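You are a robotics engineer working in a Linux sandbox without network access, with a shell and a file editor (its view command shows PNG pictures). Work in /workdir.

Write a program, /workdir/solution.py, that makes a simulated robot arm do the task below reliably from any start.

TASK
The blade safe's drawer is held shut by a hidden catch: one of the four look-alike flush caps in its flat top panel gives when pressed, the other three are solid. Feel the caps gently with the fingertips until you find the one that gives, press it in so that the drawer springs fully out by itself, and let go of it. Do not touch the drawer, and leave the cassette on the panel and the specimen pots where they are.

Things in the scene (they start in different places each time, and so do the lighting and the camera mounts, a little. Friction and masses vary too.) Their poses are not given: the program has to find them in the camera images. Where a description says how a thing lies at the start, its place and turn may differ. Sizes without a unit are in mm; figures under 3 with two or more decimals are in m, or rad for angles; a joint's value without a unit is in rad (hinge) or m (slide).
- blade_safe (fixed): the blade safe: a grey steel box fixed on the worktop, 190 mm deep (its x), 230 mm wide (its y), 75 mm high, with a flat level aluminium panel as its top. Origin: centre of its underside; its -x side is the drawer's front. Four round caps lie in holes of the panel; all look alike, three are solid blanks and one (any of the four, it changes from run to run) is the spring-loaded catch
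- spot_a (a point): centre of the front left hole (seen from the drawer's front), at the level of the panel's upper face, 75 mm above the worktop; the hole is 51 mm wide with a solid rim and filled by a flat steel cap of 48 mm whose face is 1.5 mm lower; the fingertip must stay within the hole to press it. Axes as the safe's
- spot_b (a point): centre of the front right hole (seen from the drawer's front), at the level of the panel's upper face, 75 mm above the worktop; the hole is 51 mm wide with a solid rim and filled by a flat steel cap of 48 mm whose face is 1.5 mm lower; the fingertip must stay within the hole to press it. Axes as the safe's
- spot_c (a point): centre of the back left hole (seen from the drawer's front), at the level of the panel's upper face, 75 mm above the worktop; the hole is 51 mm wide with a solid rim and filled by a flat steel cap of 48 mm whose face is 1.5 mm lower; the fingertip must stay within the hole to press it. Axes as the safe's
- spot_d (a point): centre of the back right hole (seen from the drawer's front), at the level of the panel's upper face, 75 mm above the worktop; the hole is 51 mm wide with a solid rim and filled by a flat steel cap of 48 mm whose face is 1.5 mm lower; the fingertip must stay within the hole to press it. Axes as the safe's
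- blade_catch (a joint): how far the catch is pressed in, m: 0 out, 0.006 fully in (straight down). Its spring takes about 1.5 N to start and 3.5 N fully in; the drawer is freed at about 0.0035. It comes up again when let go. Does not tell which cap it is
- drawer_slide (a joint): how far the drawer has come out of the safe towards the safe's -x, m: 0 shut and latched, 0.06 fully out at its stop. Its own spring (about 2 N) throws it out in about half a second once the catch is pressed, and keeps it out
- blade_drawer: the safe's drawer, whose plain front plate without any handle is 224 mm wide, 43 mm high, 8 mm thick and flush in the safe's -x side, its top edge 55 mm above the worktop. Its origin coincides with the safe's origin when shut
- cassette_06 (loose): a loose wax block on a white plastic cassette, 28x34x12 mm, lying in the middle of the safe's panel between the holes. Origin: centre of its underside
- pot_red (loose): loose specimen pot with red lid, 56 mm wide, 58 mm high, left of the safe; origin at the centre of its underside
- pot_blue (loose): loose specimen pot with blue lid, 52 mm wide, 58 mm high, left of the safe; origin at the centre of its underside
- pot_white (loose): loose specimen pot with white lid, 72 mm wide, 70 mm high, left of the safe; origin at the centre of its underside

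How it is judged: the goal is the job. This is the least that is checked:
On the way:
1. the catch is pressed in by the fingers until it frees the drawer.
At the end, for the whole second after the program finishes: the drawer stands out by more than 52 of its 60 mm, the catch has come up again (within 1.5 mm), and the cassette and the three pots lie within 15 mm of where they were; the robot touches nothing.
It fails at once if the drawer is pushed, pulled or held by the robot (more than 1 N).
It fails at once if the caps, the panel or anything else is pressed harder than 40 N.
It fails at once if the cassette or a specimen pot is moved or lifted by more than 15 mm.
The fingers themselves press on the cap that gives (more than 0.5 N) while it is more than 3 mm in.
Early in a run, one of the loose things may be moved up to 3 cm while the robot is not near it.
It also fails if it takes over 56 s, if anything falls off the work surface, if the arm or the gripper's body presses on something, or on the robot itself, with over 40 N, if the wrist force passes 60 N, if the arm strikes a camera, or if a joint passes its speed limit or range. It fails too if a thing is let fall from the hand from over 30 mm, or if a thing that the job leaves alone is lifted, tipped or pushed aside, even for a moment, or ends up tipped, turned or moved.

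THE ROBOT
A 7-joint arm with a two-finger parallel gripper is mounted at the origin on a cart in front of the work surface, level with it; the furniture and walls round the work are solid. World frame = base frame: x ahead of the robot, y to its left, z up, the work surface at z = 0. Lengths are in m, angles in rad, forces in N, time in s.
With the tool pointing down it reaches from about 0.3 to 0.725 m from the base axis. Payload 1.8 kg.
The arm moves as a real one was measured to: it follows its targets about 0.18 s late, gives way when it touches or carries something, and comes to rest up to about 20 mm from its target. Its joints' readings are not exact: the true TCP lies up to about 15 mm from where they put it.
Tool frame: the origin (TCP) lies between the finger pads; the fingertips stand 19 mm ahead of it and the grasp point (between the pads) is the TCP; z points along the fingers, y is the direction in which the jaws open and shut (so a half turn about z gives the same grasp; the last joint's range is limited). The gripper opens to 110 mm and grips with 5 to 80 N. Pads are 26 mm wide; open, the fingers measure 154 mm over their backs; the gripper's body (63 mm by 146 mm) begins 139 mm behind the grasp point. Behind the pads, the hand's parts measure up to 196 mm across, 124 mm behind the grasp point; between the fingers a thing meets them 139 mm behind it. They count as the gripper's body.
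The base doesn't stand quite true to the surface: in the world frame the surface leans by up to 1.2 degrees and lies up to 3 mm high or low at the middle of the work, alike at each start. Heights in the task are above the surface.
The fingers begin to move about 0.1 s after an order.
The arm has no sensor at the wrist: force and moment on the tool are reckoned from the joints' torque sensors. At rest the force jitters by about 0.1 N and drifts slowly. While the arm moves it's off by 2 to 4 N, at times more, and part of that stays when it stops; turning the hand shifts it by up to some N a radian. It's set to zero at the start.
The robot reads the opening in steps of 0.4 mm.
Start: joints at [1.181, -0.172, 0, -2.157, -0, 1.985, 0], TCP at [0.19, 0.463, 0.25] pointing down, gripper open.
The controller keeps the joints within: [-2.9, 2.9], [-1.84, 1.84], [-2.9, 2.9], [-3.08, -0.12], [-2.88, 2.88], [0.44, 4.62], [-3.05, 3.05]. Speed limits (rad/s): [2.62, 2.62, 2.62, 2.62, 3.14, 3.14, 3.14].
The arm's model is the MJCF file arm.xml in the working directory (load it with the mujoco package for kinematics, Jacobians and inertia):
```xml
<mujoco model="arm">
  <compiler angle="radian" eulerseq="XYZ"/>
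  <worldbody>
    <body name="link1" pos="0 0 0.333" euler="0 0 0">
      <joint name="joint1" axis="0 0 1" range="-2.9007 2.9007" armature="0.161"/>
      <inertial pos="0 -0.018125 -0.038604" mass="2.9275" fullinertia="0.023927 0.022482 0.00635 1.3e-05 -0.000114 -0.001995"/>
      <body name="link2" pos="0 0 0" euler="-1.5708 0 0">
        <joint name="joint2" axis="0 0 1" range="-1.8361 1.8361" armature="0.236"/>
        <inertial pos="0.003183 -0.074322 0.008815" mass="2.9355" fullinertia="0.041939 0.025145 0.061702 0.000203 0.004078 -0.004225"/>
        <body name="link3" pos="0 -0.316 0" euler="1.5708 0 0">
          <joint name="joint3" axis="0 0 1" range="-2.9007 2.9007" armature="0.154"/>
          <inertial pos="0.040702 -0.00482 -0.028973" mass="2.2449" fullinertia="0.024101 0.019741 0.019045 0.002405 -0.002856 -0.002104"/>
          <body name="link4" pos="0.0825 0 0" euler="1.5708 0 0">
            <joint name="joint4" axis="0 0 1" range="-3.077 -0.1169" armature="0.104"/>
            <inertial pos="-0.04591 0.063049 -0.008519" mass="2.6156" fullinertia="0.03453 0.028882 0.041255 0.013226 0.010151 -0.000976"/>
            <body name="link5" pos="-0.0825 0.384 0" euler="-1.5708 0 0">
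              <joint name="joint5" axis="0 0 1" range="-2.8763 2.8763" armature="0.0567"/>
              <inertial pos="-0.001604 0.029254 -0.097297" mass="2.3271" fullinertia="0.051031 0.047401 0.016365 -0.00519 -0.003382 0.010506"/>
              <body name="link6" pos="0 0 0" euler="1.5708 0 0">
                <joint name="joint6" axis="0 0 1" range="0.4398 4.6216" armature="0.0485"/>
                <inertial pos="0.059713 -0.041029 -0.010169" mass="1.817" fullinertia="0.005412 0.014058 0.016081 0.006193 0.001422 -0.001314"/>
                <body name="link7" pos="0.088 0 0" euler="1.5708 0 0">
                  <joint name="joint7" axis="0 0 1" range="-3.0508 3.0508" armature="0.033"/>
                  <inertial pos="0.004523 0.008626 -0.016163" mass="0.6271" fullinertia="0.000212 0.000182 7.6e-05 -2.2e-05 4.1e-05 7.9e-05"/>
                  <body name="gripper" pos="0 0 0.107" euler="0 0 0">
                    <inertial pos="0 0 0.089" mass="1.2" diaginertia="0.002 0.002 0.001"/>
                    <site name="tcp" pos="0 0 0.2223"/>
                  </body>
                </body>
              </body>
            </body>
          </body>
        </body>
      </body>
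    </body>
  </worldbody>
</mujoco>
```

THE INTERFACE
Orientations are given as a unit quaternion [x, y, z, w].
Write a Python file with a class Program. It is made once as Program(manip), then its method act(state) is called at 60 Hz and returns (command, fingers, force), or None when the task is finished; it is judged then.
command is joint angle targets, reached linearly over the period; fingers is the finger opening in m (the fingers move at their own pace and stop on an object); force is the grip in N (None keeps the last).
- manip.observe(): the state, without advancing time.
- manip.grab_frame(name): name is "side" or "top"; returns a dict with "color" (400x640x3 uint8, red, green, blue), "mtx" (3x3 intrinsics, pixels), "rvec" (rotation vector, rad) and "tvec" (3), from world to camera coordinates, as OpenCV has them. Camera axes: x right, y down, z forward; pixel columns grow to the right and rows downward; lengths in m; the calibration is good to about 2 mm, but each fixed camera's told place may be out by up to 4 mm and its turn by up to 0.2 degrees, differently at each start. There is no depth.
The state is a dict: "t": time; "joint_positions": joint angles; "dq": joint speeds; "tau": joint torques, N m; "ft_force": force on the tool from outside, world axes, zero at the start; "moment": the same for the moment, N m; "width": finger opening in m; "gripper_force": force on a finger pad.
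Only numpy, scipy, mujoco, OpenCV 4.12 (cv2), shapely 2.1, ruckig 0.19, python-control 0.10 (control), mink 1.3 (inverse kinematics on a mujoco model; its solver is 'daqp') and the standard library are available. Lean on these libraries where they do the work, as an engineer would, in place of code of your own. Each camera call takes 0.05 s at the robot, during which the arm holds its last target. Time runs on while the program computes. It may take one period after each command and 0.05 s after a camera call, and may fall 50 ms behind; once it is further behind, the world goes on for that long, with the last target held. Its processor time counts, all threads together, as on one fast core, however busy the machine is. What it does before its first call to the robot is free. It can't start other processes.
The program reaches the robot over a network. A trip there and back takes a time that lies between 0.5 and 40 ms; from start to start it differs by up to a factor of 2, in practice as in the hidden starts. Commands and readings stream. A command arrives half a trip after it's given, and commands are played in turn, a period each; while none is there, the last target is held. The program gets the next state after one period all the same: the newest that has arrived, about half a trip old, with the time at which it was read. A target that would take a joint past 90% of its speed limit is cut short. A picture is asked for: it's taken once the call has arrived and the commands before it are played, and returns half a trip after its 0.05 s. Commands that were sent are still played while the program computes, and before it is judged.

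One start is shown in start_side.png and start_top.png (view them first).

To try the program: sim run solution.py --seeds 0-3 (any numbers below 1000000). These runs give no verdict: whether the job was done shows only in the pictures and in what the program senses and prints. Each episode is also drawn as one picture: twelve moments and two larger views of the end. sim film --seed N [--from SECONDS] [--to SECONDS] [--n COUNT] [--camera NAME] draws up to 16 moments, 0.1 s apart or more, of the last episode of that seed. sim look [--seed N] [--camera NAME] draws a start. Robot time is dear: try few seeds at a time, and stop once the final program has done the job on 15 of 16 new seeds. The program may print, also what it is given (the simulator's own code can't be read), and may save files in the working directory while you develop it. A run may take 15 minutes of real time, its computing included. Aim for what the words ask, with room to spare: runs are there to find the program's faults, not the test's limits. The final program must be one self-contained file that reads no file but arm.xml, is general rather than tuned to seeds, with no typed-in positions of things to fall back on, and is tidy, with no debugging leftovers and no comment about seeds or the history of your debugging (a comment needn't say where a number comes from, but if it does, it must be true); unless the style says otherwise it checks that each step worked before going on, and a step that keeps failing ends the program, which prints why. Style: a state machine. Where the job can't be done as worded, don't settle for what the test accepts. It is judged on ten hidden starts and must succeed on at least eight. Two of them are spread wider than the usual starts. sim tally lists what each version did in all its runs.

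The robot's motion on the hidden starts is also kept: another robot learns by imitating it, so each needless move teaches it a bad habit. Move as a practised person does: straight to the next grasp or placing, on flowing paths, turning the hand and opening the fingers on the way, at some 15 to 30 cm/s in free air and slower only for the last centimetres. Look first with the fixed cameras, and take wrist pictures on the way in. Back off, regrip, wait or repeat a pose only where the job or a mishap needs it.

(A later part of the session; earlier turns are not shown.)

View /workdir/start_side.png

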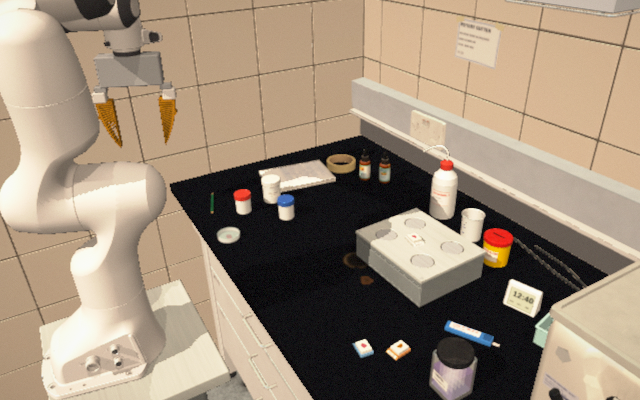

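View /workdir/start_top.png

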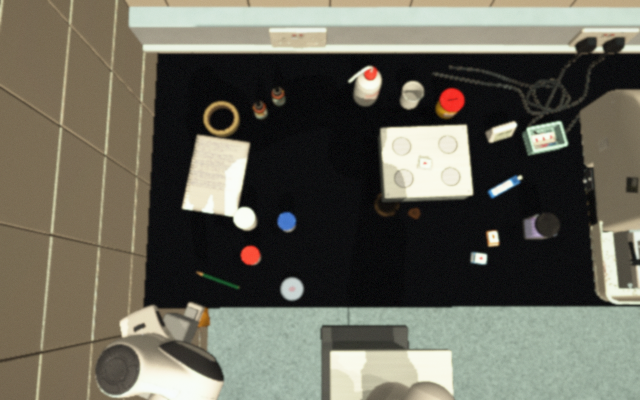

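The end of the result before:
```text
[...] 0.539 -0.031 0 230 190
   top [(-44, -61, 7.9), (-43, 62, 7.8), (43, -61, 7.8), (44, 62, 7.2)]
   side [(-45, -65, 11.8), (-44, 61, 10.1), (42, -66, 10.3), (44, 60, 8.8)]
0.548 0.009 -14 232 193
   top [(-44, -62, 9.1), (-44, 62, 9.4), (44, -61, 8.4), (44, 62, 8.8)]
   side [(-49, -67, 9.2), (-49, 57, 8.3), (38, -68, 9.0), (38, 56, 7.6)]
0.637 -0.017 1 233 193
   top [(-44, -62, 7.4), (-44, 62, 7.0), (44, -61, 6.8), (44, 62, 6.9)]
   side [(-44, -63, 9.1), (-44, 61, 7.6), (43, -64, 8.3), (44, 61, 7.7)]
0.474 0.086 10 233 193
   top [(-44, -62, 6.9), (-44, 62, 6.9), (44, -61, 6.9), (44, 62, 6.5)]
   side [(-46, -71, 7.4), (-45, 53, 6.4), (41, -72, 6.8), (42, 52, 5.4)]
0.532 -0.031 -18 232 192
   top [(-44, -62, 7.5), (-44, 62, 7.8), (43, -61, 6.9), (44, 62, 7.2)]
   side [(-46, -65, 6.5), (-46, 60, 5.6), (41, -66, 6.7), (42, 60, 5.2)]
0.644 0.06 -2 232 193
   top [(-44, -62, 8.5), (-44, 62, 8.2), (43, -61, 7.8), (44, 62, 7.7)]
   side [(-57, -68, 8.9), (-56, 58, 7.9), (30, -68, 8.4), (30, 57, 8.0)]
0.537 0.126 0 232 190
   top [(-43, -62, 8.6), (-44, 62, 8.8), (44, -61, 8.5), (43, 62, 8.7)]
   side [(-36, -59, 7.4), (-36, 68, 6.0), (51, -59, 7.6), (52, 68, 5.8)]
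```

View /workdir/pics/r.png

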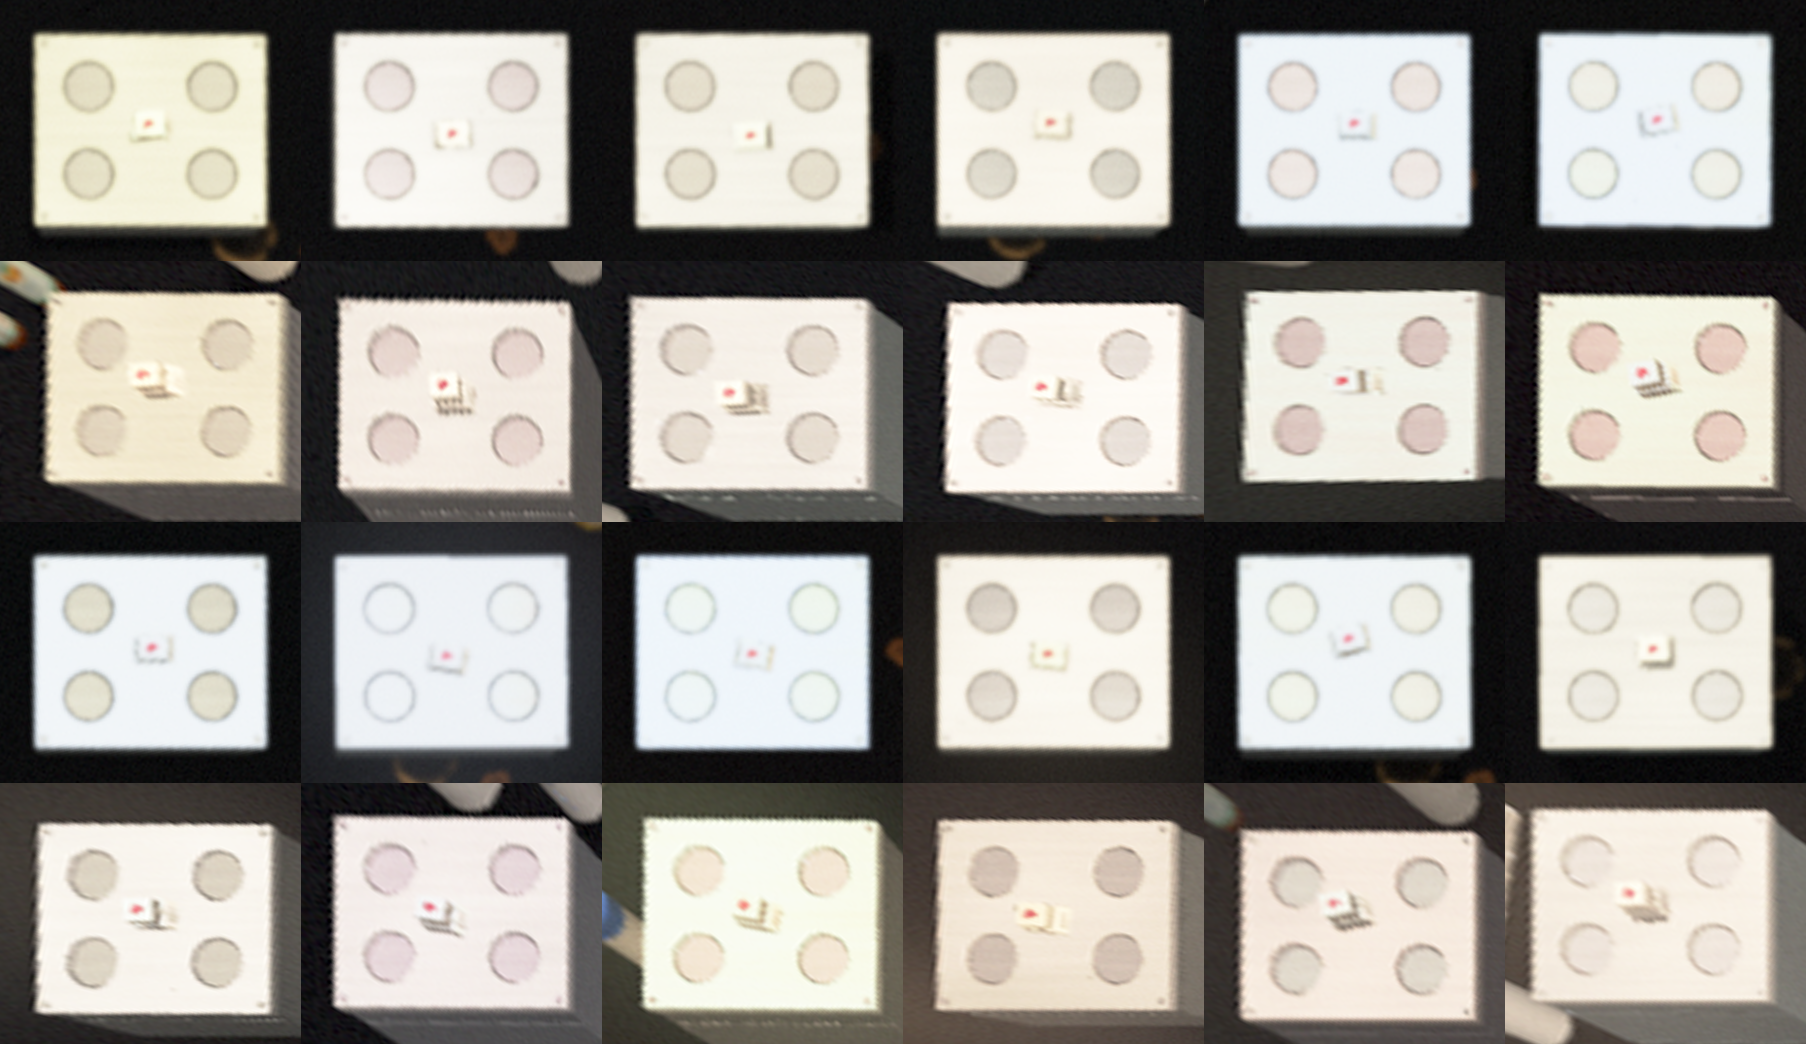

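```bash
cd /workdir; cat > exp1.py <<'E'
import pickle,cv2,numpy as np,mujoco,mink
def proj(f,P):
    R=cv2.Rodrigues(np.asarray(f['rvec'],float))[0]
    c=(P@R.T+f['tvec'])@f['mtx'].T
    return c[...,:2]/c[...,2:]
def find(f):
    X,Y=np.meshgrid(.25+.002*np.arange(300),-.45+.002*np.arange(450),indexing='ij')
    uv=proj(f,np.stack([X,Y,np.full_like(X,.075)],-1)).astype('f4')
    g=cv2.remap(f['color'],uv[...,0],uv[...,1],cv2.INTER_CUBIC).mean(2)
    m=cv2.morphologyEx((g>140).astype('u1'),cv2.MORPH_OPEN,np.ones((7,7)))
    cs,_=cv2.findContours(m,cv2.RETR_EXTERNAL,cv2.CHAIN_APPROX_SIMPLE)
    c=min(cs,key=lambda c:abs(cv2.contourArea(c)-95*115))
    (u,v),(w,h),a=cv2.minAreaRect(c)
    if w<h: a-=90
    return .25+v*.002,-.45+u*.002,-np.radians(a)
class Program:
    def __init__(s,m):
        s.m=m; s.M=mujoco.MjModel.from_xml_path('arm.xml'); s.c=mink.Configuration(s.M); s.k=mink.Configuration(s.M)
        s.task=mink.FrameTask('tcp','site',1.,.5); s.post=mink.PostureTask(s.M,1e-2)
        s.g=s.run(); s.log=[]; s.pics=[]; s.I=np.zeros(3)
    def fk(s,q):
        s.k.update(q); T=s.k.get_transform_frame_to_world('tcp','site'); R=T.rotation().as_matrix(); return T.translation()+.019*R[:,2],R
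    def ik(s,p,yaw):
        c,n=np.cos(yaw),np.sin(yaw); R=np.array([[c,n,0],[n,-c,0],[0,0,-1.]])
        s.task.set_target(mink.SE3.from_rotation_and_translation(mink.SO3.from_matrix(R),p+[0,0,.019]))
        for _ in range(2): s.c.integrate_inplace(mink.solve_ik(s.c,[s.task,s.post],1.,'daqp',1e-6),1.)
        s.p=p.copy(); s.yaw=yaw
        return s.c.q.copy()
    def move(s,p,yaw,T):
        p0,y0=s.p.copy(),s.yaw; n=int(T*60)
        for i in range(1,n+1):
            u=i/n; u=u**3*(10-15*u+6*u*u)
            yield s.ik(p0+u*(p-p0),y0+u*(yaw-y0))
    def snap(s,tag):
        s.pics.append((tag,s.st,s.m.grab_frame('side'),s.m.grab_frame('top')))
    def run(s):
        s.snap('start'); x,y,a=find(s.pics[0][3]); s.pose=(x,y,a)
        q=np.array([1.181,-.172,0,-2.157,0,1.985,0]); s.c.update(q); s.post.set_target(q); s.p,R=s.fk(q); s.yaw=np.arctan2(R[1,0],R[0,0])
        Rz=np.array([[np.cos(a),-np.sin(a)],[np.sin(a),np.cos(a)]])
        for i,l in enumerate([(-.044,.062),(.044,.062),(.044,-.062),(-.044,-.062)]):
            c=np.r_[Rz@l+[x,y],.075]; h=c+[0,0,.035]; s.tag=(i,'move')
            if i==0:
                yield from s.move(c+[0,0,.1],0.,2.6)
                yield from s.move(s.p,0.,.5); s.snap('high')
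            yield from s.move(h,0.,1.); yield from s.move(h,0.,.6)
            e=h-s.fk(s.st['joint_positions'])[0]; print(i,'err',(e*1e3).round(1))
            yield from s.move(h+e,0.,.4); yield from s.move(s.p,0.,.5)
            print(i,'err',((h-s.fk(s.st['joint_positions'])[0])*1e3).round(1)); s.snap('hover%d'%i)
            s.tag=(i,'down'); f0=s.st['ft_force'][2]
            while s.st['ft_force'][2]-f0<11 and s.p[2]>.02: yield s.ik(s.p-[0,0,.015/60],0.)
            s.tag=(i,'hold'); yield from s.move(s.p,0.,.5); s.snap('press%d'%i)
            print(i,'press',((s.fk(s.st['joint_positions'])[0]-c)*1e3).round(1),((s.p-c)*1e3).round(1),s.st['ft_force'],f0,s.st['width'])
            s.tag=(i,'up'); yield from s.move(h+e,0.,.8)
        yield from s.move(s.p+[0,0,.05],0.,.8); s.snap('end')
        pickle.dump((s.pose,s.log,s.pics),open('data/e_%d_%d.pkl'%(x*1000,y*1000),'wb'))
    def act(s,st):
        s.st=st; q=next(s.g,None)
        if q is None: return None
        s.log.append((s.tag,st,q,s.p.copy(),s.fk(st['joint_positions'])[0]))
        return q,0.,20.
E
sim run exp1.py --seeds 0-1; ls data pics
```

```text
seed 0: ran (36.87 s)
  peaks (forces smoothed over 0.04 s; joint_speed as a share of its limit): {'wrist_N': 13.08, 'joint_speed': 0.23}
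  printed:
    0 err [4.8 3.3 2.6]
    0 err [ 4.  -0.3  2.1]
    0 press [0.2 1.  0.4] [  4.8   3.3 -14.9] [ 2.60446623 -6.93119757 11.03157999] -1.3161112831963566 0.00036
    1 err [1.3 3.4 4.9]
    1 err [-0.5  0.5  0.2]
    1 press [-4.3  1.  -5.6] [  1.3   3.4 -25.3] [ 2.02299822 -6.52707288 12.20060124] -0.28558589663555967 0.00036
    2 err [-0.   3.4  5.5]
    2 err [-2.5 -0.6  0.8]
    2 press [-5.4  2.3 -0.7] [ -0.    3.4 -16.7] [ 1.67178966 -5.56289399 11.92573315] -0.720463284113243 0.00036
    3 err [ 0.3 -0.6  4.6]
    3 err [-0.6  0.3  1.9]
    3 press [-4.9 -1.4 -1. ] [  0.3  -0.6 -13.7] [ 2.3054443  -6.30057088 11.81098878] -0.8739567262946919 0.00036
seed 1: ran (36.53 s)
  peaks (forces smoothed over 0.04 s; joint_speed as a share of its limit): {'wrist_N': 12.68, 'joint_speed': 0.24}
  printed:
    0 err [3.3 4.6 3.4]
    0 err [3.1 0.9 2.7]
    0 press [0.4 0.8 2.2] [  3.3   4.6 -14.9] [-8.56315278 -0.72302226 12.56960819] 0.15928456495869062 0.00036
    1 err [0.3 3.8 5. ]
    1 err [-0.5  0.2  0.1]
    1 press [-5.6 -0.5  2.8] [  0.3   3.8 -18. ] [-10.31223009  -0.74963033  12.54275444] 0.4856122696606598 0.00036
    2 err [-1.   5.2  6.1]
    2 err [-2.5 -1.   0.5]
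    2 press [-5.2  1.5  1.5] [ -1.    5.2 -15.9] [-8.04930581  0.20843451 11.42889942] -0.49845022539237577 0.00036
    3 err [-0.5 -1.4  5.6]
    3 err [-2.3  0.2  1. ]
    3 press [-4.6 -5.2  0.8] [ -0.5  -1.4 -15.4] [-9.59947512 -0.73238087 11.52070203] -0.6468455425166522 0.00036
seed 0 drawn, picture: /workdir/pics/film_14_0.png
seed 1 drawn, picture: /workdir/pics/film_14_1.png
2 run
data:
e_609_-54.pkl
e_642_93.pkl
g000_302.pkl
g001_613.pkl
g002_573.pkl
g003_433.pkl
g004_282.pkl
g005_698.pkl
g006_754.pkl
g007_152.pkl
g008_622.pkl
g009_217.pkl
g010_619.pkl
g011_476.pkl

pics:
film_14_0.png
film_14_1.png
look_1.png
look_2.png
look_3.png
ms.png
mt.png
r.png
```

```bash
cd /workdir; cat > pl.py <<'E'
import pickle,glob,cv2,numpy as np
from exp1 import proj
import matplotlib; matplotlib.use('Agg'); import matplotlib.pyplot as plt
fig,ax=plt.subplots(6,1,figsize=(20,16)); rows=[]
for k,fn in enumerate(sorted(glob.glob('data/e_*'))):
    pose,log,pics=pickle.load(open(fn,'rb'))
    t=np.array([l[1]['t'] for l in log]); F=np.array([l[1]['ft_force'] for l in log]); C=np.array([l[3] for l in log]); P=np.array([l[4] for l in log])
    ax[3*k].plot(t,F); ax[3*k+1].plot(t,C[:,2],t,P[:,2]); ax[3*k+1].set_ylim(.045,.12); ax[3*k+2].plot(t,(P-C)*1e3); ax[3*k+2].set_ylim(-20,20)
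    for ci in (2,3):
      row=[]
      for p in pics[1:]:
        if p[0] in('hover1','hover3'): continue
        u,v=proj(p[ci],np.array([pose[0],pose[1],.11])).astype(int)
        row.append(cv2.resize(p[ci]['color'][v-70:v+70,u-70:u+70,::-1],None,fx=3,fy=3,interpolation=cv2.INTER_CUBIC))
      rows.append(np.vstack([np.hstack(row[:4]),np.hstack(row[4:8])]))
    cv2.imwrite('pics/e%d.png'%k,np.vstack(rows[-2:]))
for a in ax:a.grid()
plt.tight_layout();plt.savefig('pics/p.png',dpi=90)
E
python pl.py
```

View /workdir/pics/film_14_0.png

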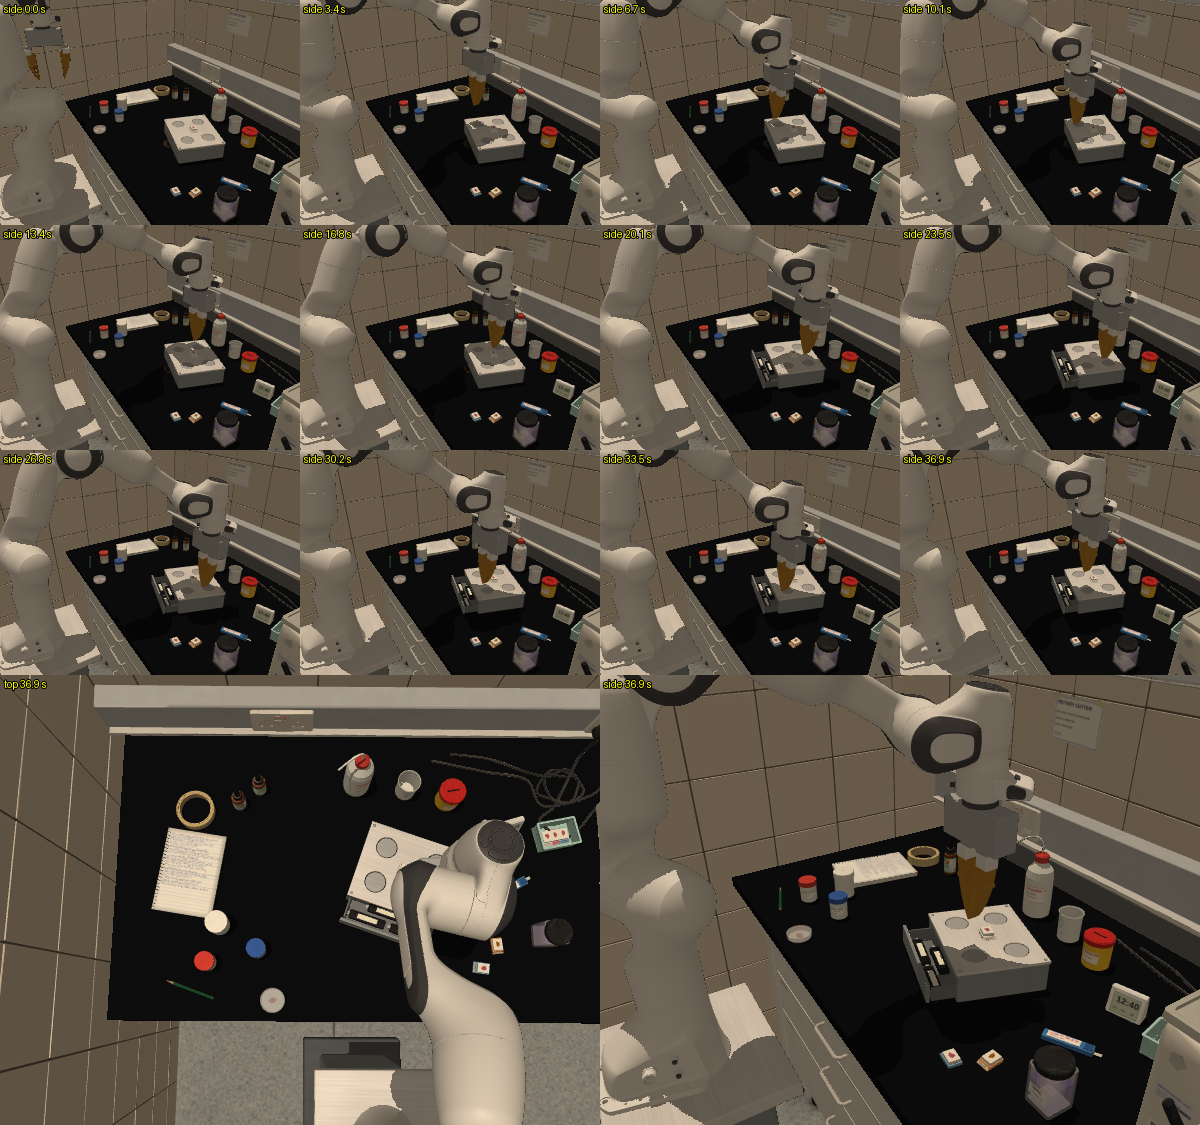

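View /workdir/pics/p.png

View /workdir/pics/e0.png

View /workdir/pics/e1.png

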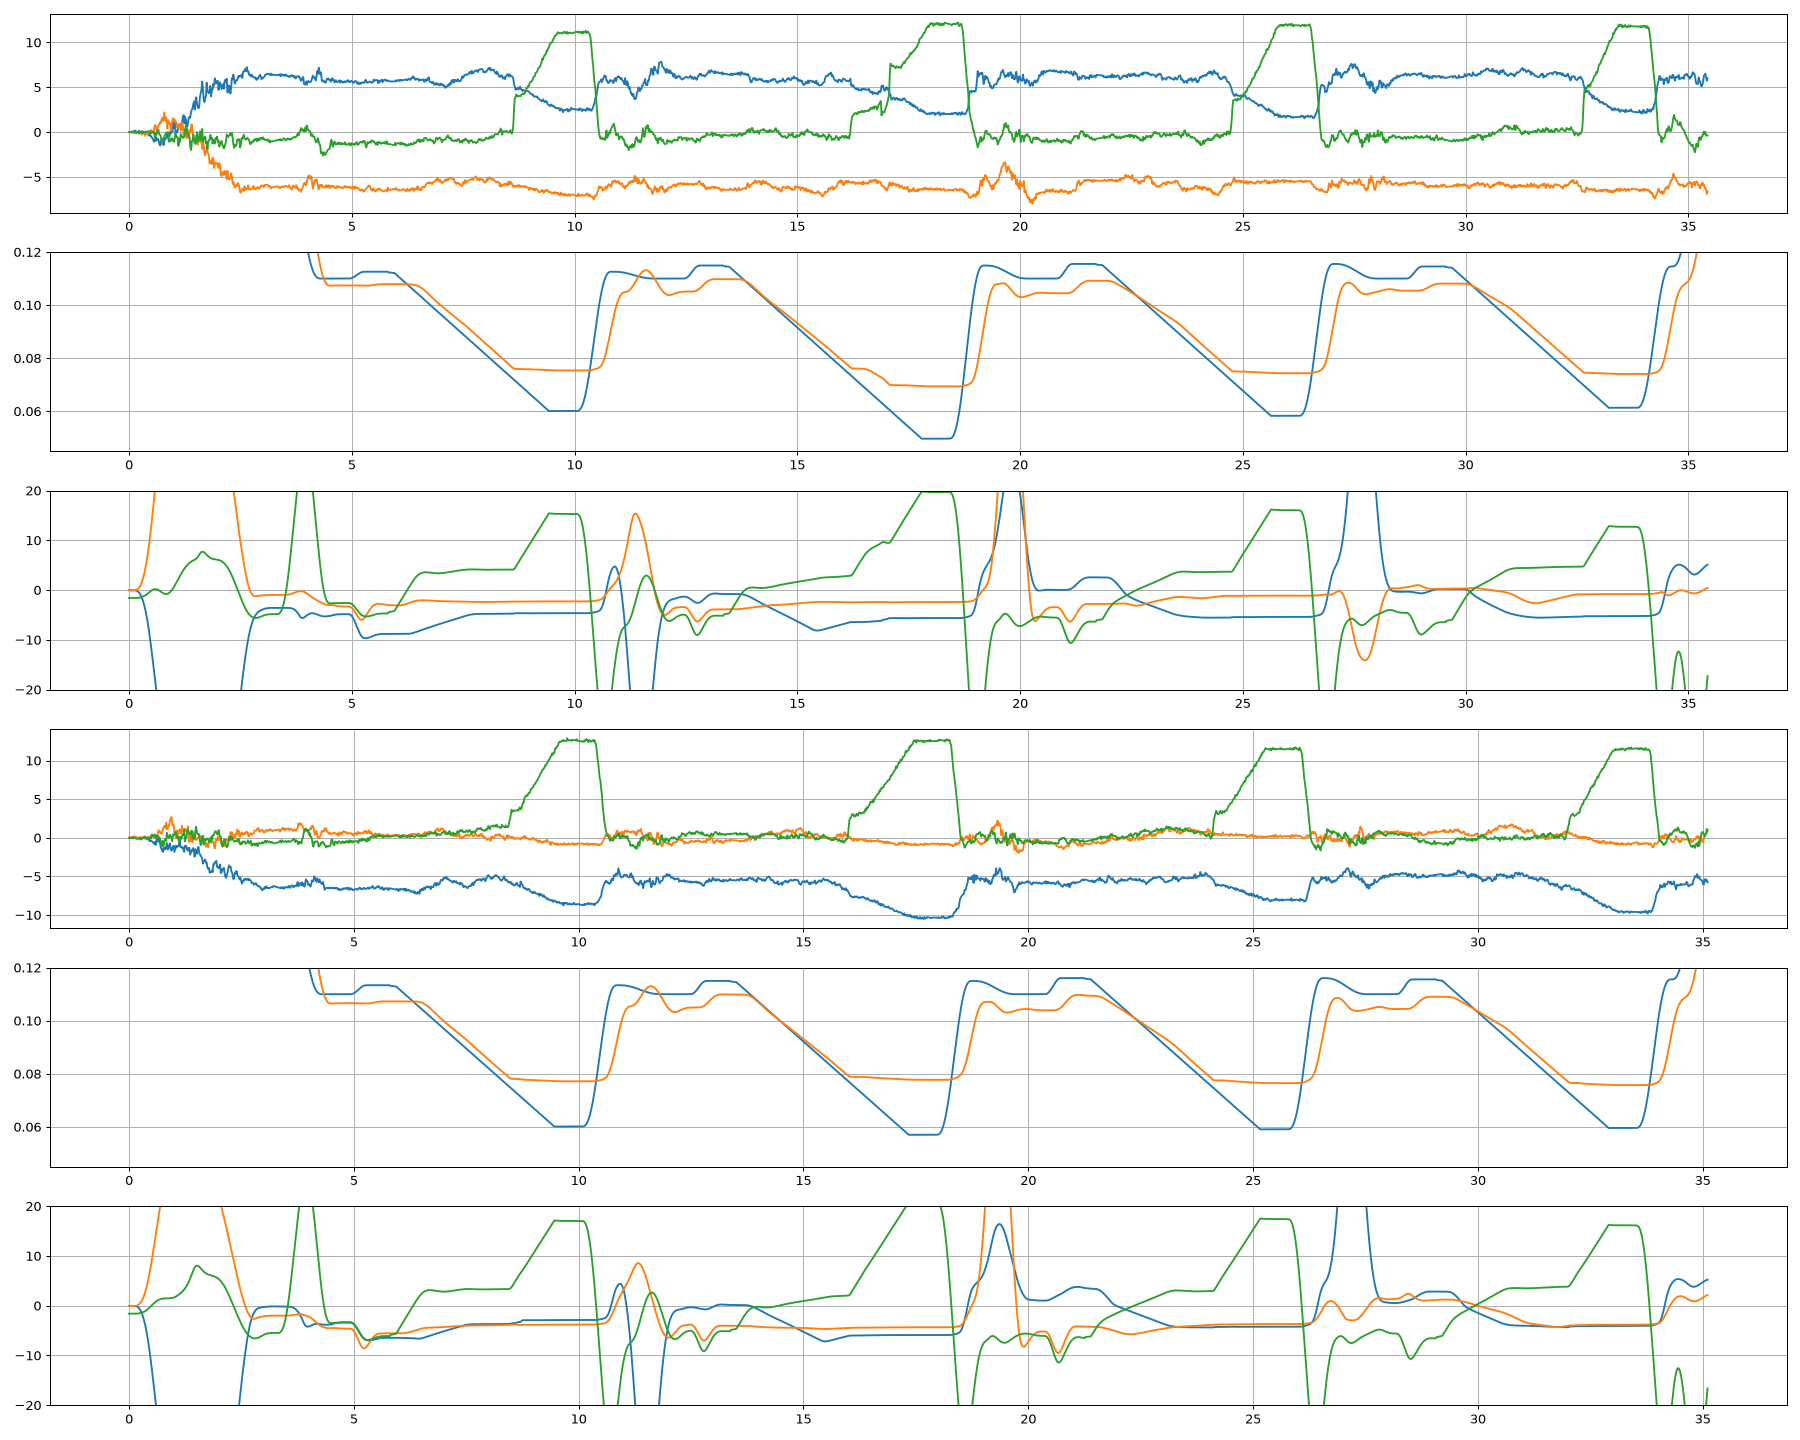

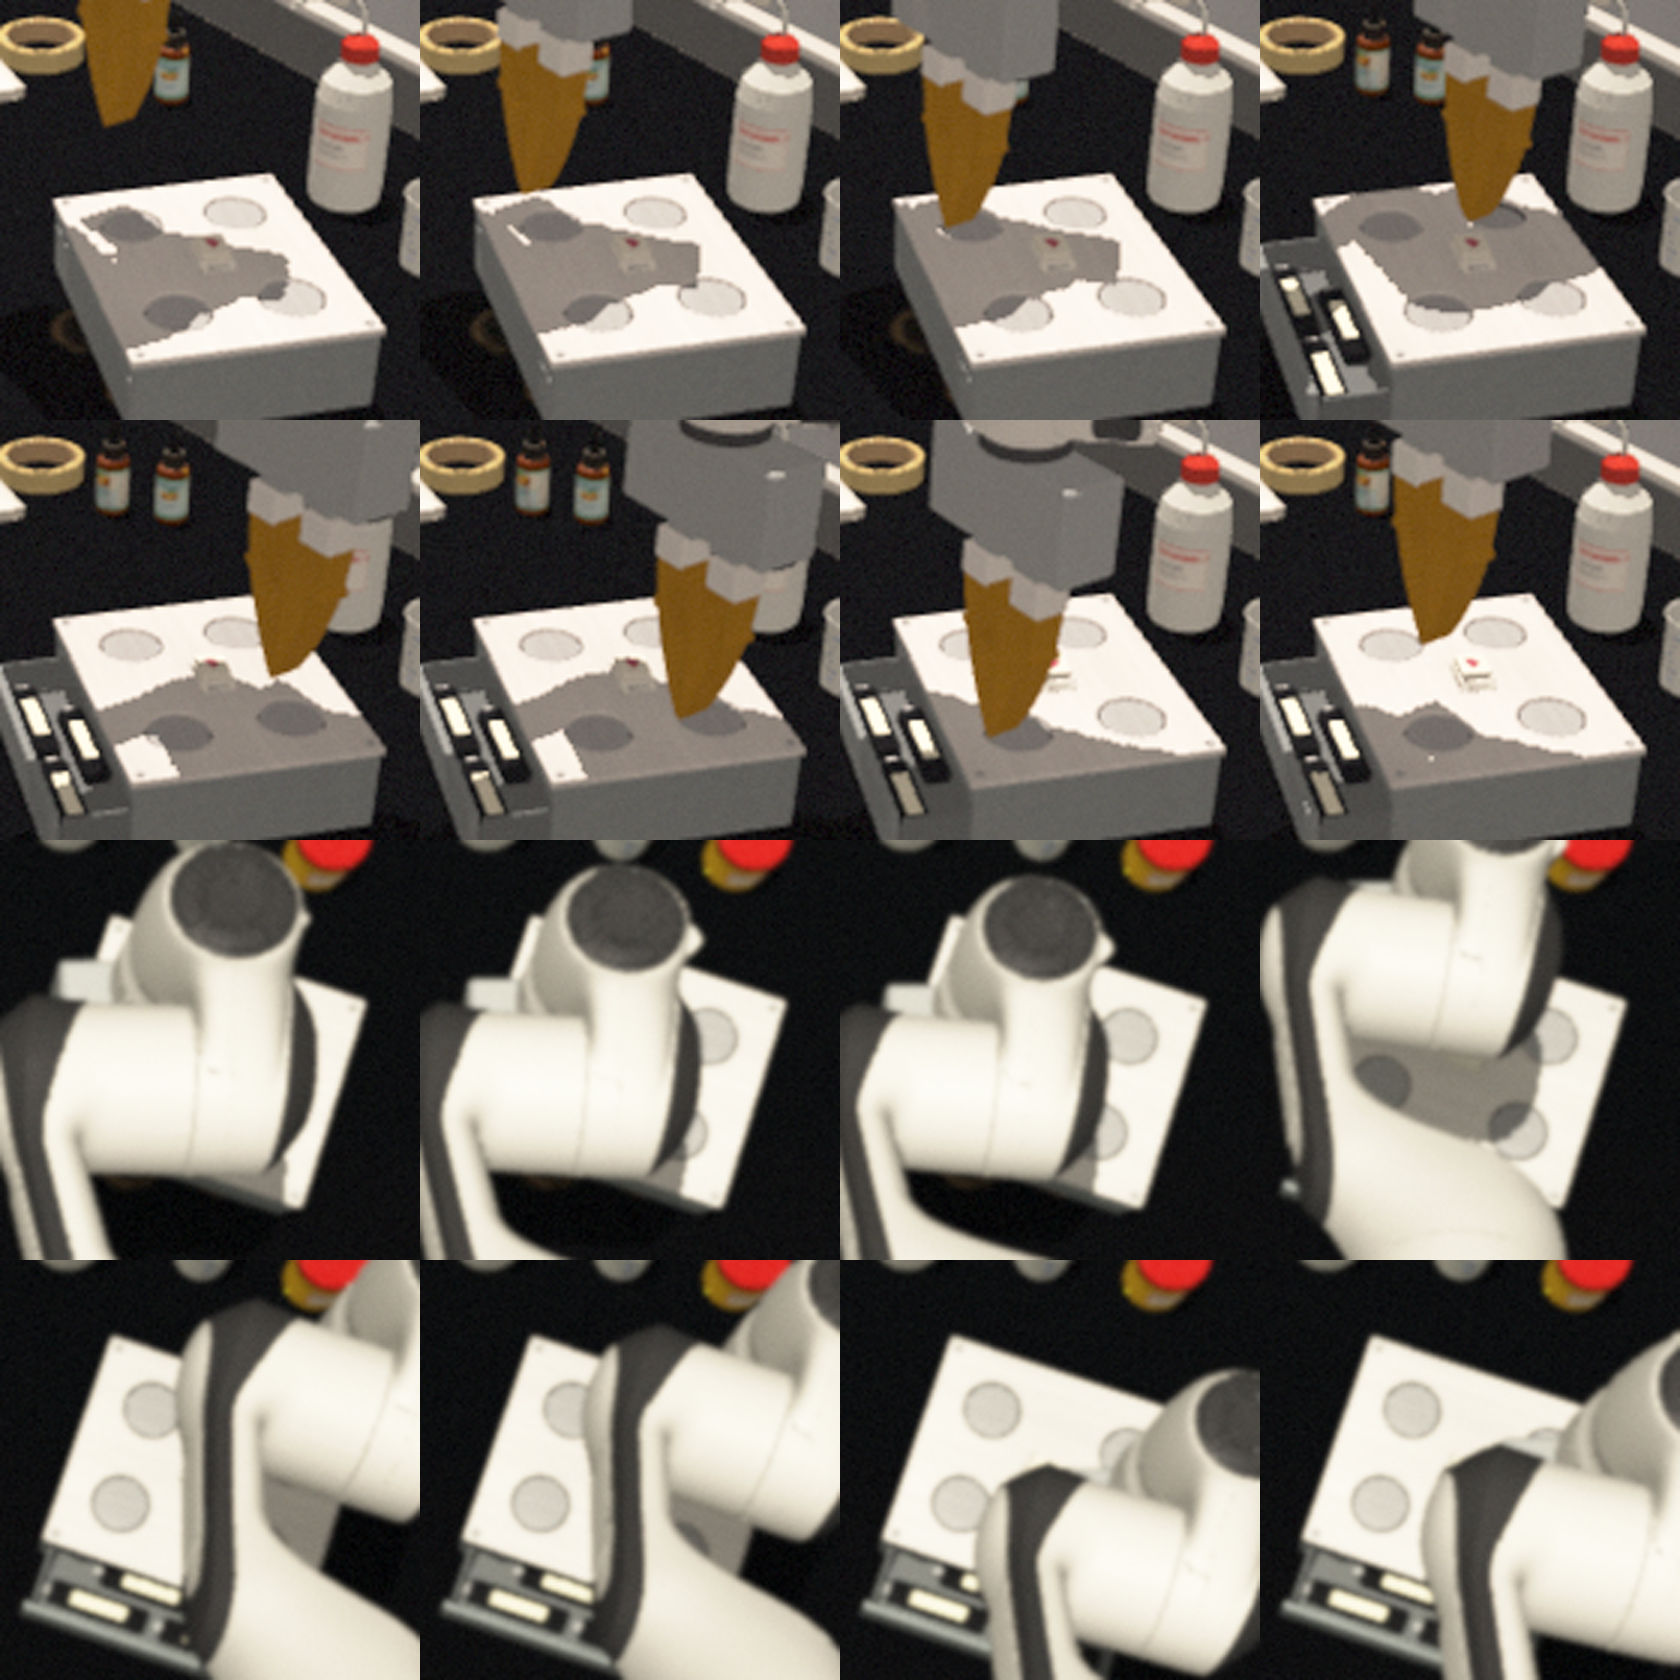

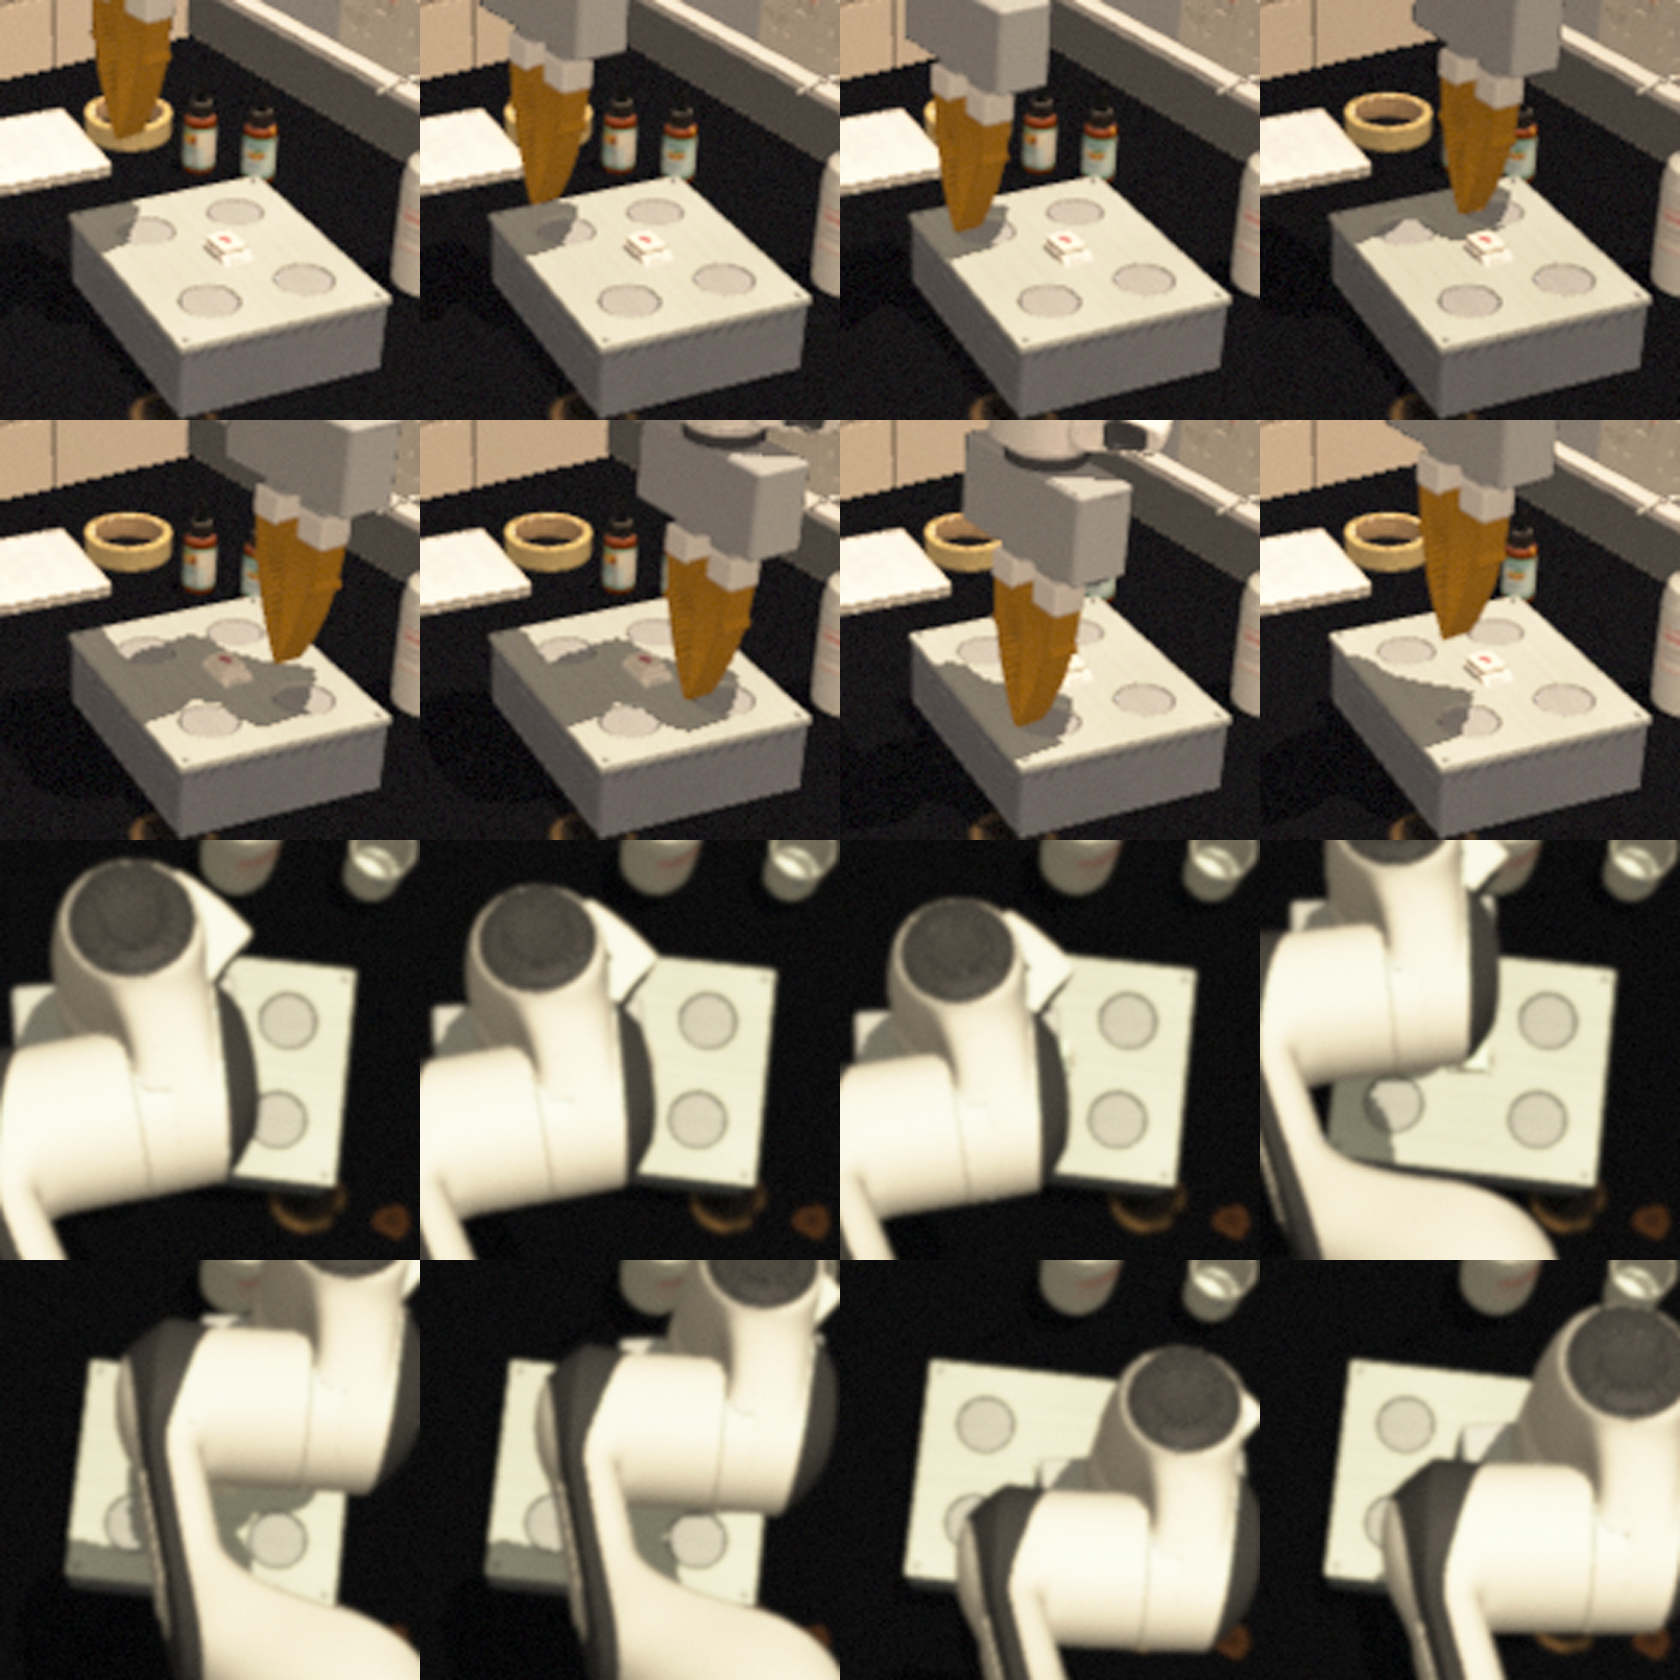

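```bash
cd /workdir; cat > exp2.py <<'E'
src=open('exp1.py').read(); exec(src.replace('class Program','class Base'))
class Program(Base):
    def snap(s,tag):
        f=s.m.grab_frame('side'); s.pics.append((tag,s.st,f,s.m.observe()))
    def run(s):
        s.snap('start')
        q=np.array([1.181,-.172,0,-2.157,0,1.985,0]); s.c.update(q); s.post.set_target(q); s.p,R=s.fk(q); s.yaw=np.arctan2(R[1,0],R[0,0]); s.tag=0
        p=np.array([.40,-.17,.13])
        yield from s.move(p+[0,0,.08],1.,2.8)
        for y in np.linspace(1.1,-.7,7):
            yield from s.move(p,y,.6); yield from s.move(p,y,.4); s.snap('yaw')
        for tgt in (p+[.0,.15,.05],p):
          for i,q in enumerate(s.move(tgt,-.5,1.5)):
            yield q
            if i in(35,50,65): s.snap('mov')
        pickle.dump((s.log,s.pics),open('data/cal.pkl','wb'))
E
sim run exp2.py --seeds 2
cat > pl2.py <<'E'
import pickle,cv2,numpy as np
from exp1 import *
P=Program(None)
log,pics=pickle.load(open('data/cal.pkl','rb')); row=[]
for tag,st,f,st2 in pics[1:]:
    p,R=P.fk(st['joint_positions']); u,v=proj(f,p).astype(int); print(tag,st['t'],st2['t'],p.round(4),f.keys())
    if tag=='yaw': row.append(cv2.resize(f['color'][v-75:v+15,u-28:u+22,::-1],None,fx=5,fy=5,interpolation=cv2.INTER_CUBIC))
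cv2.imwrite('pics/f.png',np.hstack(row))
t=np.array([l[1]['t'] for l in log]); print(np.diff(t)[np.diff(t)>.02], np.diff(t)[np.diff(t)<.01])
E
python pl2.py
```

View /workdir/pics/f.png

```text
seed 2: ran (14.97 s)
  peaks (forces smoothed over 0.04 s; joint_speed as a share of its limit): {'wrist_N': 2.0, 'joint_speed': 0.27}
seed 2 drawn, picture: /workdir/pics/film_15_2.png
1 run
yaw 3.8583 3.9167 [ 0.3913 -0.1704  0.1265] dict_keys(['color', 'mtx', 'rvec', 'tvec'])
yaw 4.9167 4.975 [ 0.3932 -0.1682  0.128 ] dict_keys(['color', 'mtx', 'rvec', 'tvec'])
yaw 5.975 6.0417 [ 0.3939 -0.1691  0.1289] dict_keys(['color', 'mtx', 'rvec', 'tvec'])
yaw 7.0417 7.1 [ 0.3944 -0.1699  0.1296] dict_keys(['color', 'mtx', 'rvec', 'tvec'])
yaw 8.1 8.1667 [ 0.3948 -0.1705  0.13  ] dict_keys(['color', 'mtx', 'rvec', 'tvec'])
yaw 9.1667 9.225 [ 0.395  -0.1711  0.1303] dict_keys(['color', 'mtx', 'rvec', 'tvec'])
yaw 10.225 10.2833 [ 0.3951 -0.1715  0.1304] dict_keys(['color', 'mtx', 'rvec', 'tvec'])
mov 10.8833 10.95 [ 0.4008 -0.1579  0.1329] dict_keys(['color', 'mtx', 'rvec', 'tvec'])
mov 11.2 11.2583 [ 0.4079 -0.1203  0.1424] dict_keys(['color', 'mtx', 'rvec', 'tvec'])
mov 11.5083 11.5667 [ 0.409  -0.0724  0.1593] dict_keys(['color', 'mtx', 'rvec', 'tvec'])
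mov 12.5667 12.6333 [ 0.4058 -0.0358  0.1712] dict_keys(['color', 'mtx', 'rvec', 'tvec'])
mov 12.8833 12.9417 [ 0.3971 -0.0755  0.1622] dict_keys(['color', 'mtx', 'rvec', 'tvec'])
mov 13.1917 13.2583 [ 0.3951 -0.1191  0.146 ] dict_keys(['color', 'mtx', 'rvec', 'tvec'])
[0.075  0.075  0.075  0.0833 0.075  0.0833 0.075  0.075  0.0834 0.075
 0.075  0.0833 0.075  0.0833] []
```

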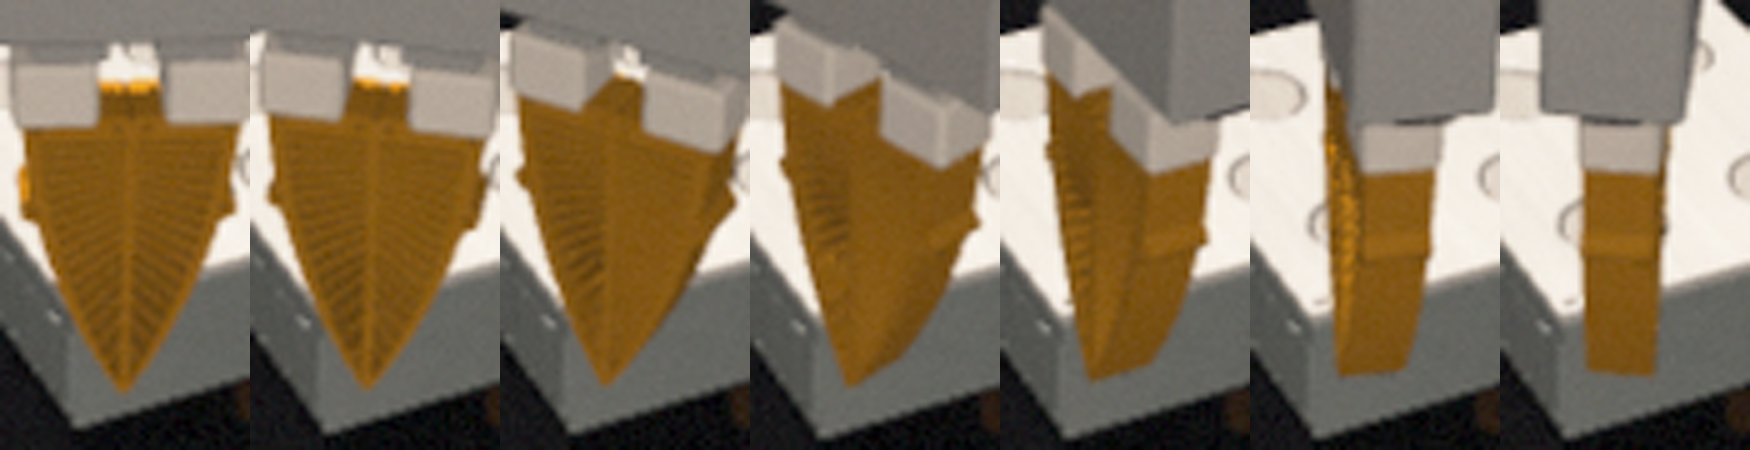

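```bash
cd /workdir; cat > fit.py <<'E'
import pickle,cv2,glob,numpy as np
from exp1 import *
from scipy.optimize import minimize,least_squares
import shapely
P=Program(None)
def orange(im):
    r,g,b=np.moveaxis(im.astype('f4'),2,0)
    return np.clip(((r-b)/(r+15)-.35)/.3,0,1)
H=np.array([0,.02,.04,.06])
def model(par):
    return np.array([[sx*par[0],sy*b,-h] for h,b in zip(H,par[1:]) for sx in(-1,1) for sy in(-1,1)])
def edge(f,p,R):
    u,v=proj(f,p); 
    o=cv2.resize(orange(f['color']),None,fx=4,fy=4,interpolation=cv2.INTER_LINEAR)
    c=max(cv2.findContours((o>.5).astype('u1'),cv2.RETR_EXTERNAL,cv2.CHAIN_APPROX_NONE)[0],key=cv2.contourArea)[:,0]
    c=(c+.5)/4-.5
    return c[c[:,1]>c[:,1].max()-20]
def res(par,sh,ob):
    f,p,R,c=ob; poly=shapely.MultiPoint(proj(f,p+model(par)@R.T)+sh).convex_hull
    pts=shapely.points(c); return shapely.distance(poly.exterior,pts)*np.where(shapely.contains(poly,pts),-1,1)
log,pics=pickle.load(open('data/cal.pkl','rb')); obs=[]
for tag,st,f,st2 in pics[1:]:
    p,R=P.fk(st2['joint_positions']); obs.append((f,p,R,edge(f,p,R)))
r=least_squares(lambda x:np.concatenate([res(x[:5]*1e-3,x[5+2*i:7+2*i],o) for i,o in enumerate(obs[:7])]),np.r_[13,1,12,22,30,np.zeros(14)],loss='soft_l1',diff_step=None)
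print(r.x[:5],r.x[5:].reshape(-1,2).round(2),np.std(r.fun)); par=r.x[:5]*1e-3
sh=r.x[-2:]
for (tag,st,f,st2),o in list(zip(pics[1:],obs))[7:]:
    s=least_squares(lambda x:res(par,x,o),[0,0]).x
    print('mov',s.round(2),(proj(f,P.fk(st['joint_positions'])[0])-proj(f,o[1])).round(2))
# plant
for fn in glob.glob('data/e_*'):
    pose,log,pics=pickle.load(open(fn,'rb'))
    t=np.array([l[1]['t'] for l in log]); C=np.array([l[3] for l in log]); Q=np.array([l[4] for l in log])
    m=t<3.2; tt=np.arange(0,3,1/240)
    def sim(x):
        u=np.interp(tt-x[0],t,C[:,1]); y=u[0];v=0;out=[]
        for a in u: v+=(x[1]**2*(a-y)-2*x[2]*x[1]*v)/240; y+=v/240; out.append(y)
        return out-np.interp(tt,t,Q[:,1])
    r=least_squares(sim,[.03,12,1]); print(r.x,np.std(r.fun))
# bottle
d=pickle.load(open('data/g003_433.pkl','rb'))
def Pm(f): return f['mtx']@np.c_[cv2.Rodrigues(f['rvec'])[0],f['tvec']]
for a,b in(((349,81),(423,152)),((371,73),(447,162)),((364,68),(438,146))):
    X=cv2.triangulatePoints(Pm(d['top']),Pm(d['side']),np.array(a,float),np.array(b,float)); print((X[:3]/X[3]).T)
E
python fit.py
```

```text
[ 1.56647215e+02 -8.08610688e-08  1.21904830e+01 -2.50120401e+00
 -2.56106587e-07] [[ -5.51 -18.72]
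 [  1.63 -20.47]
 [  3.97 -11.95]
 [  3.07  -8.69]
 [  1.19  -8.36]
 [167.38  10.83]
 [166.16  13.99]] 5.309114546885522
mov [79.33 15.39] [0.96 2.85]
mov [95.75  9.93] [2.34 3.56]
mov [110.07  30.27] [2.11 3.11]
mov [118.24  37.39] [-0.95 -2.56]
mov [108.64  22.28] [-2.06 -3.13]
mov [90.88  9.83] [-2.   -3.82]
[0.08623047 6.16617699 0.29699131] 0.0014695332184872898
[0.17795759 8.97543961 0.15275026] 0.001535032022048201
[[0.84326771 0.13095057 0.14480174]]
[[0.87451757 0.07240172 0.12825033]]
[[0.86493736 0.09590109 0.17050829]]
```

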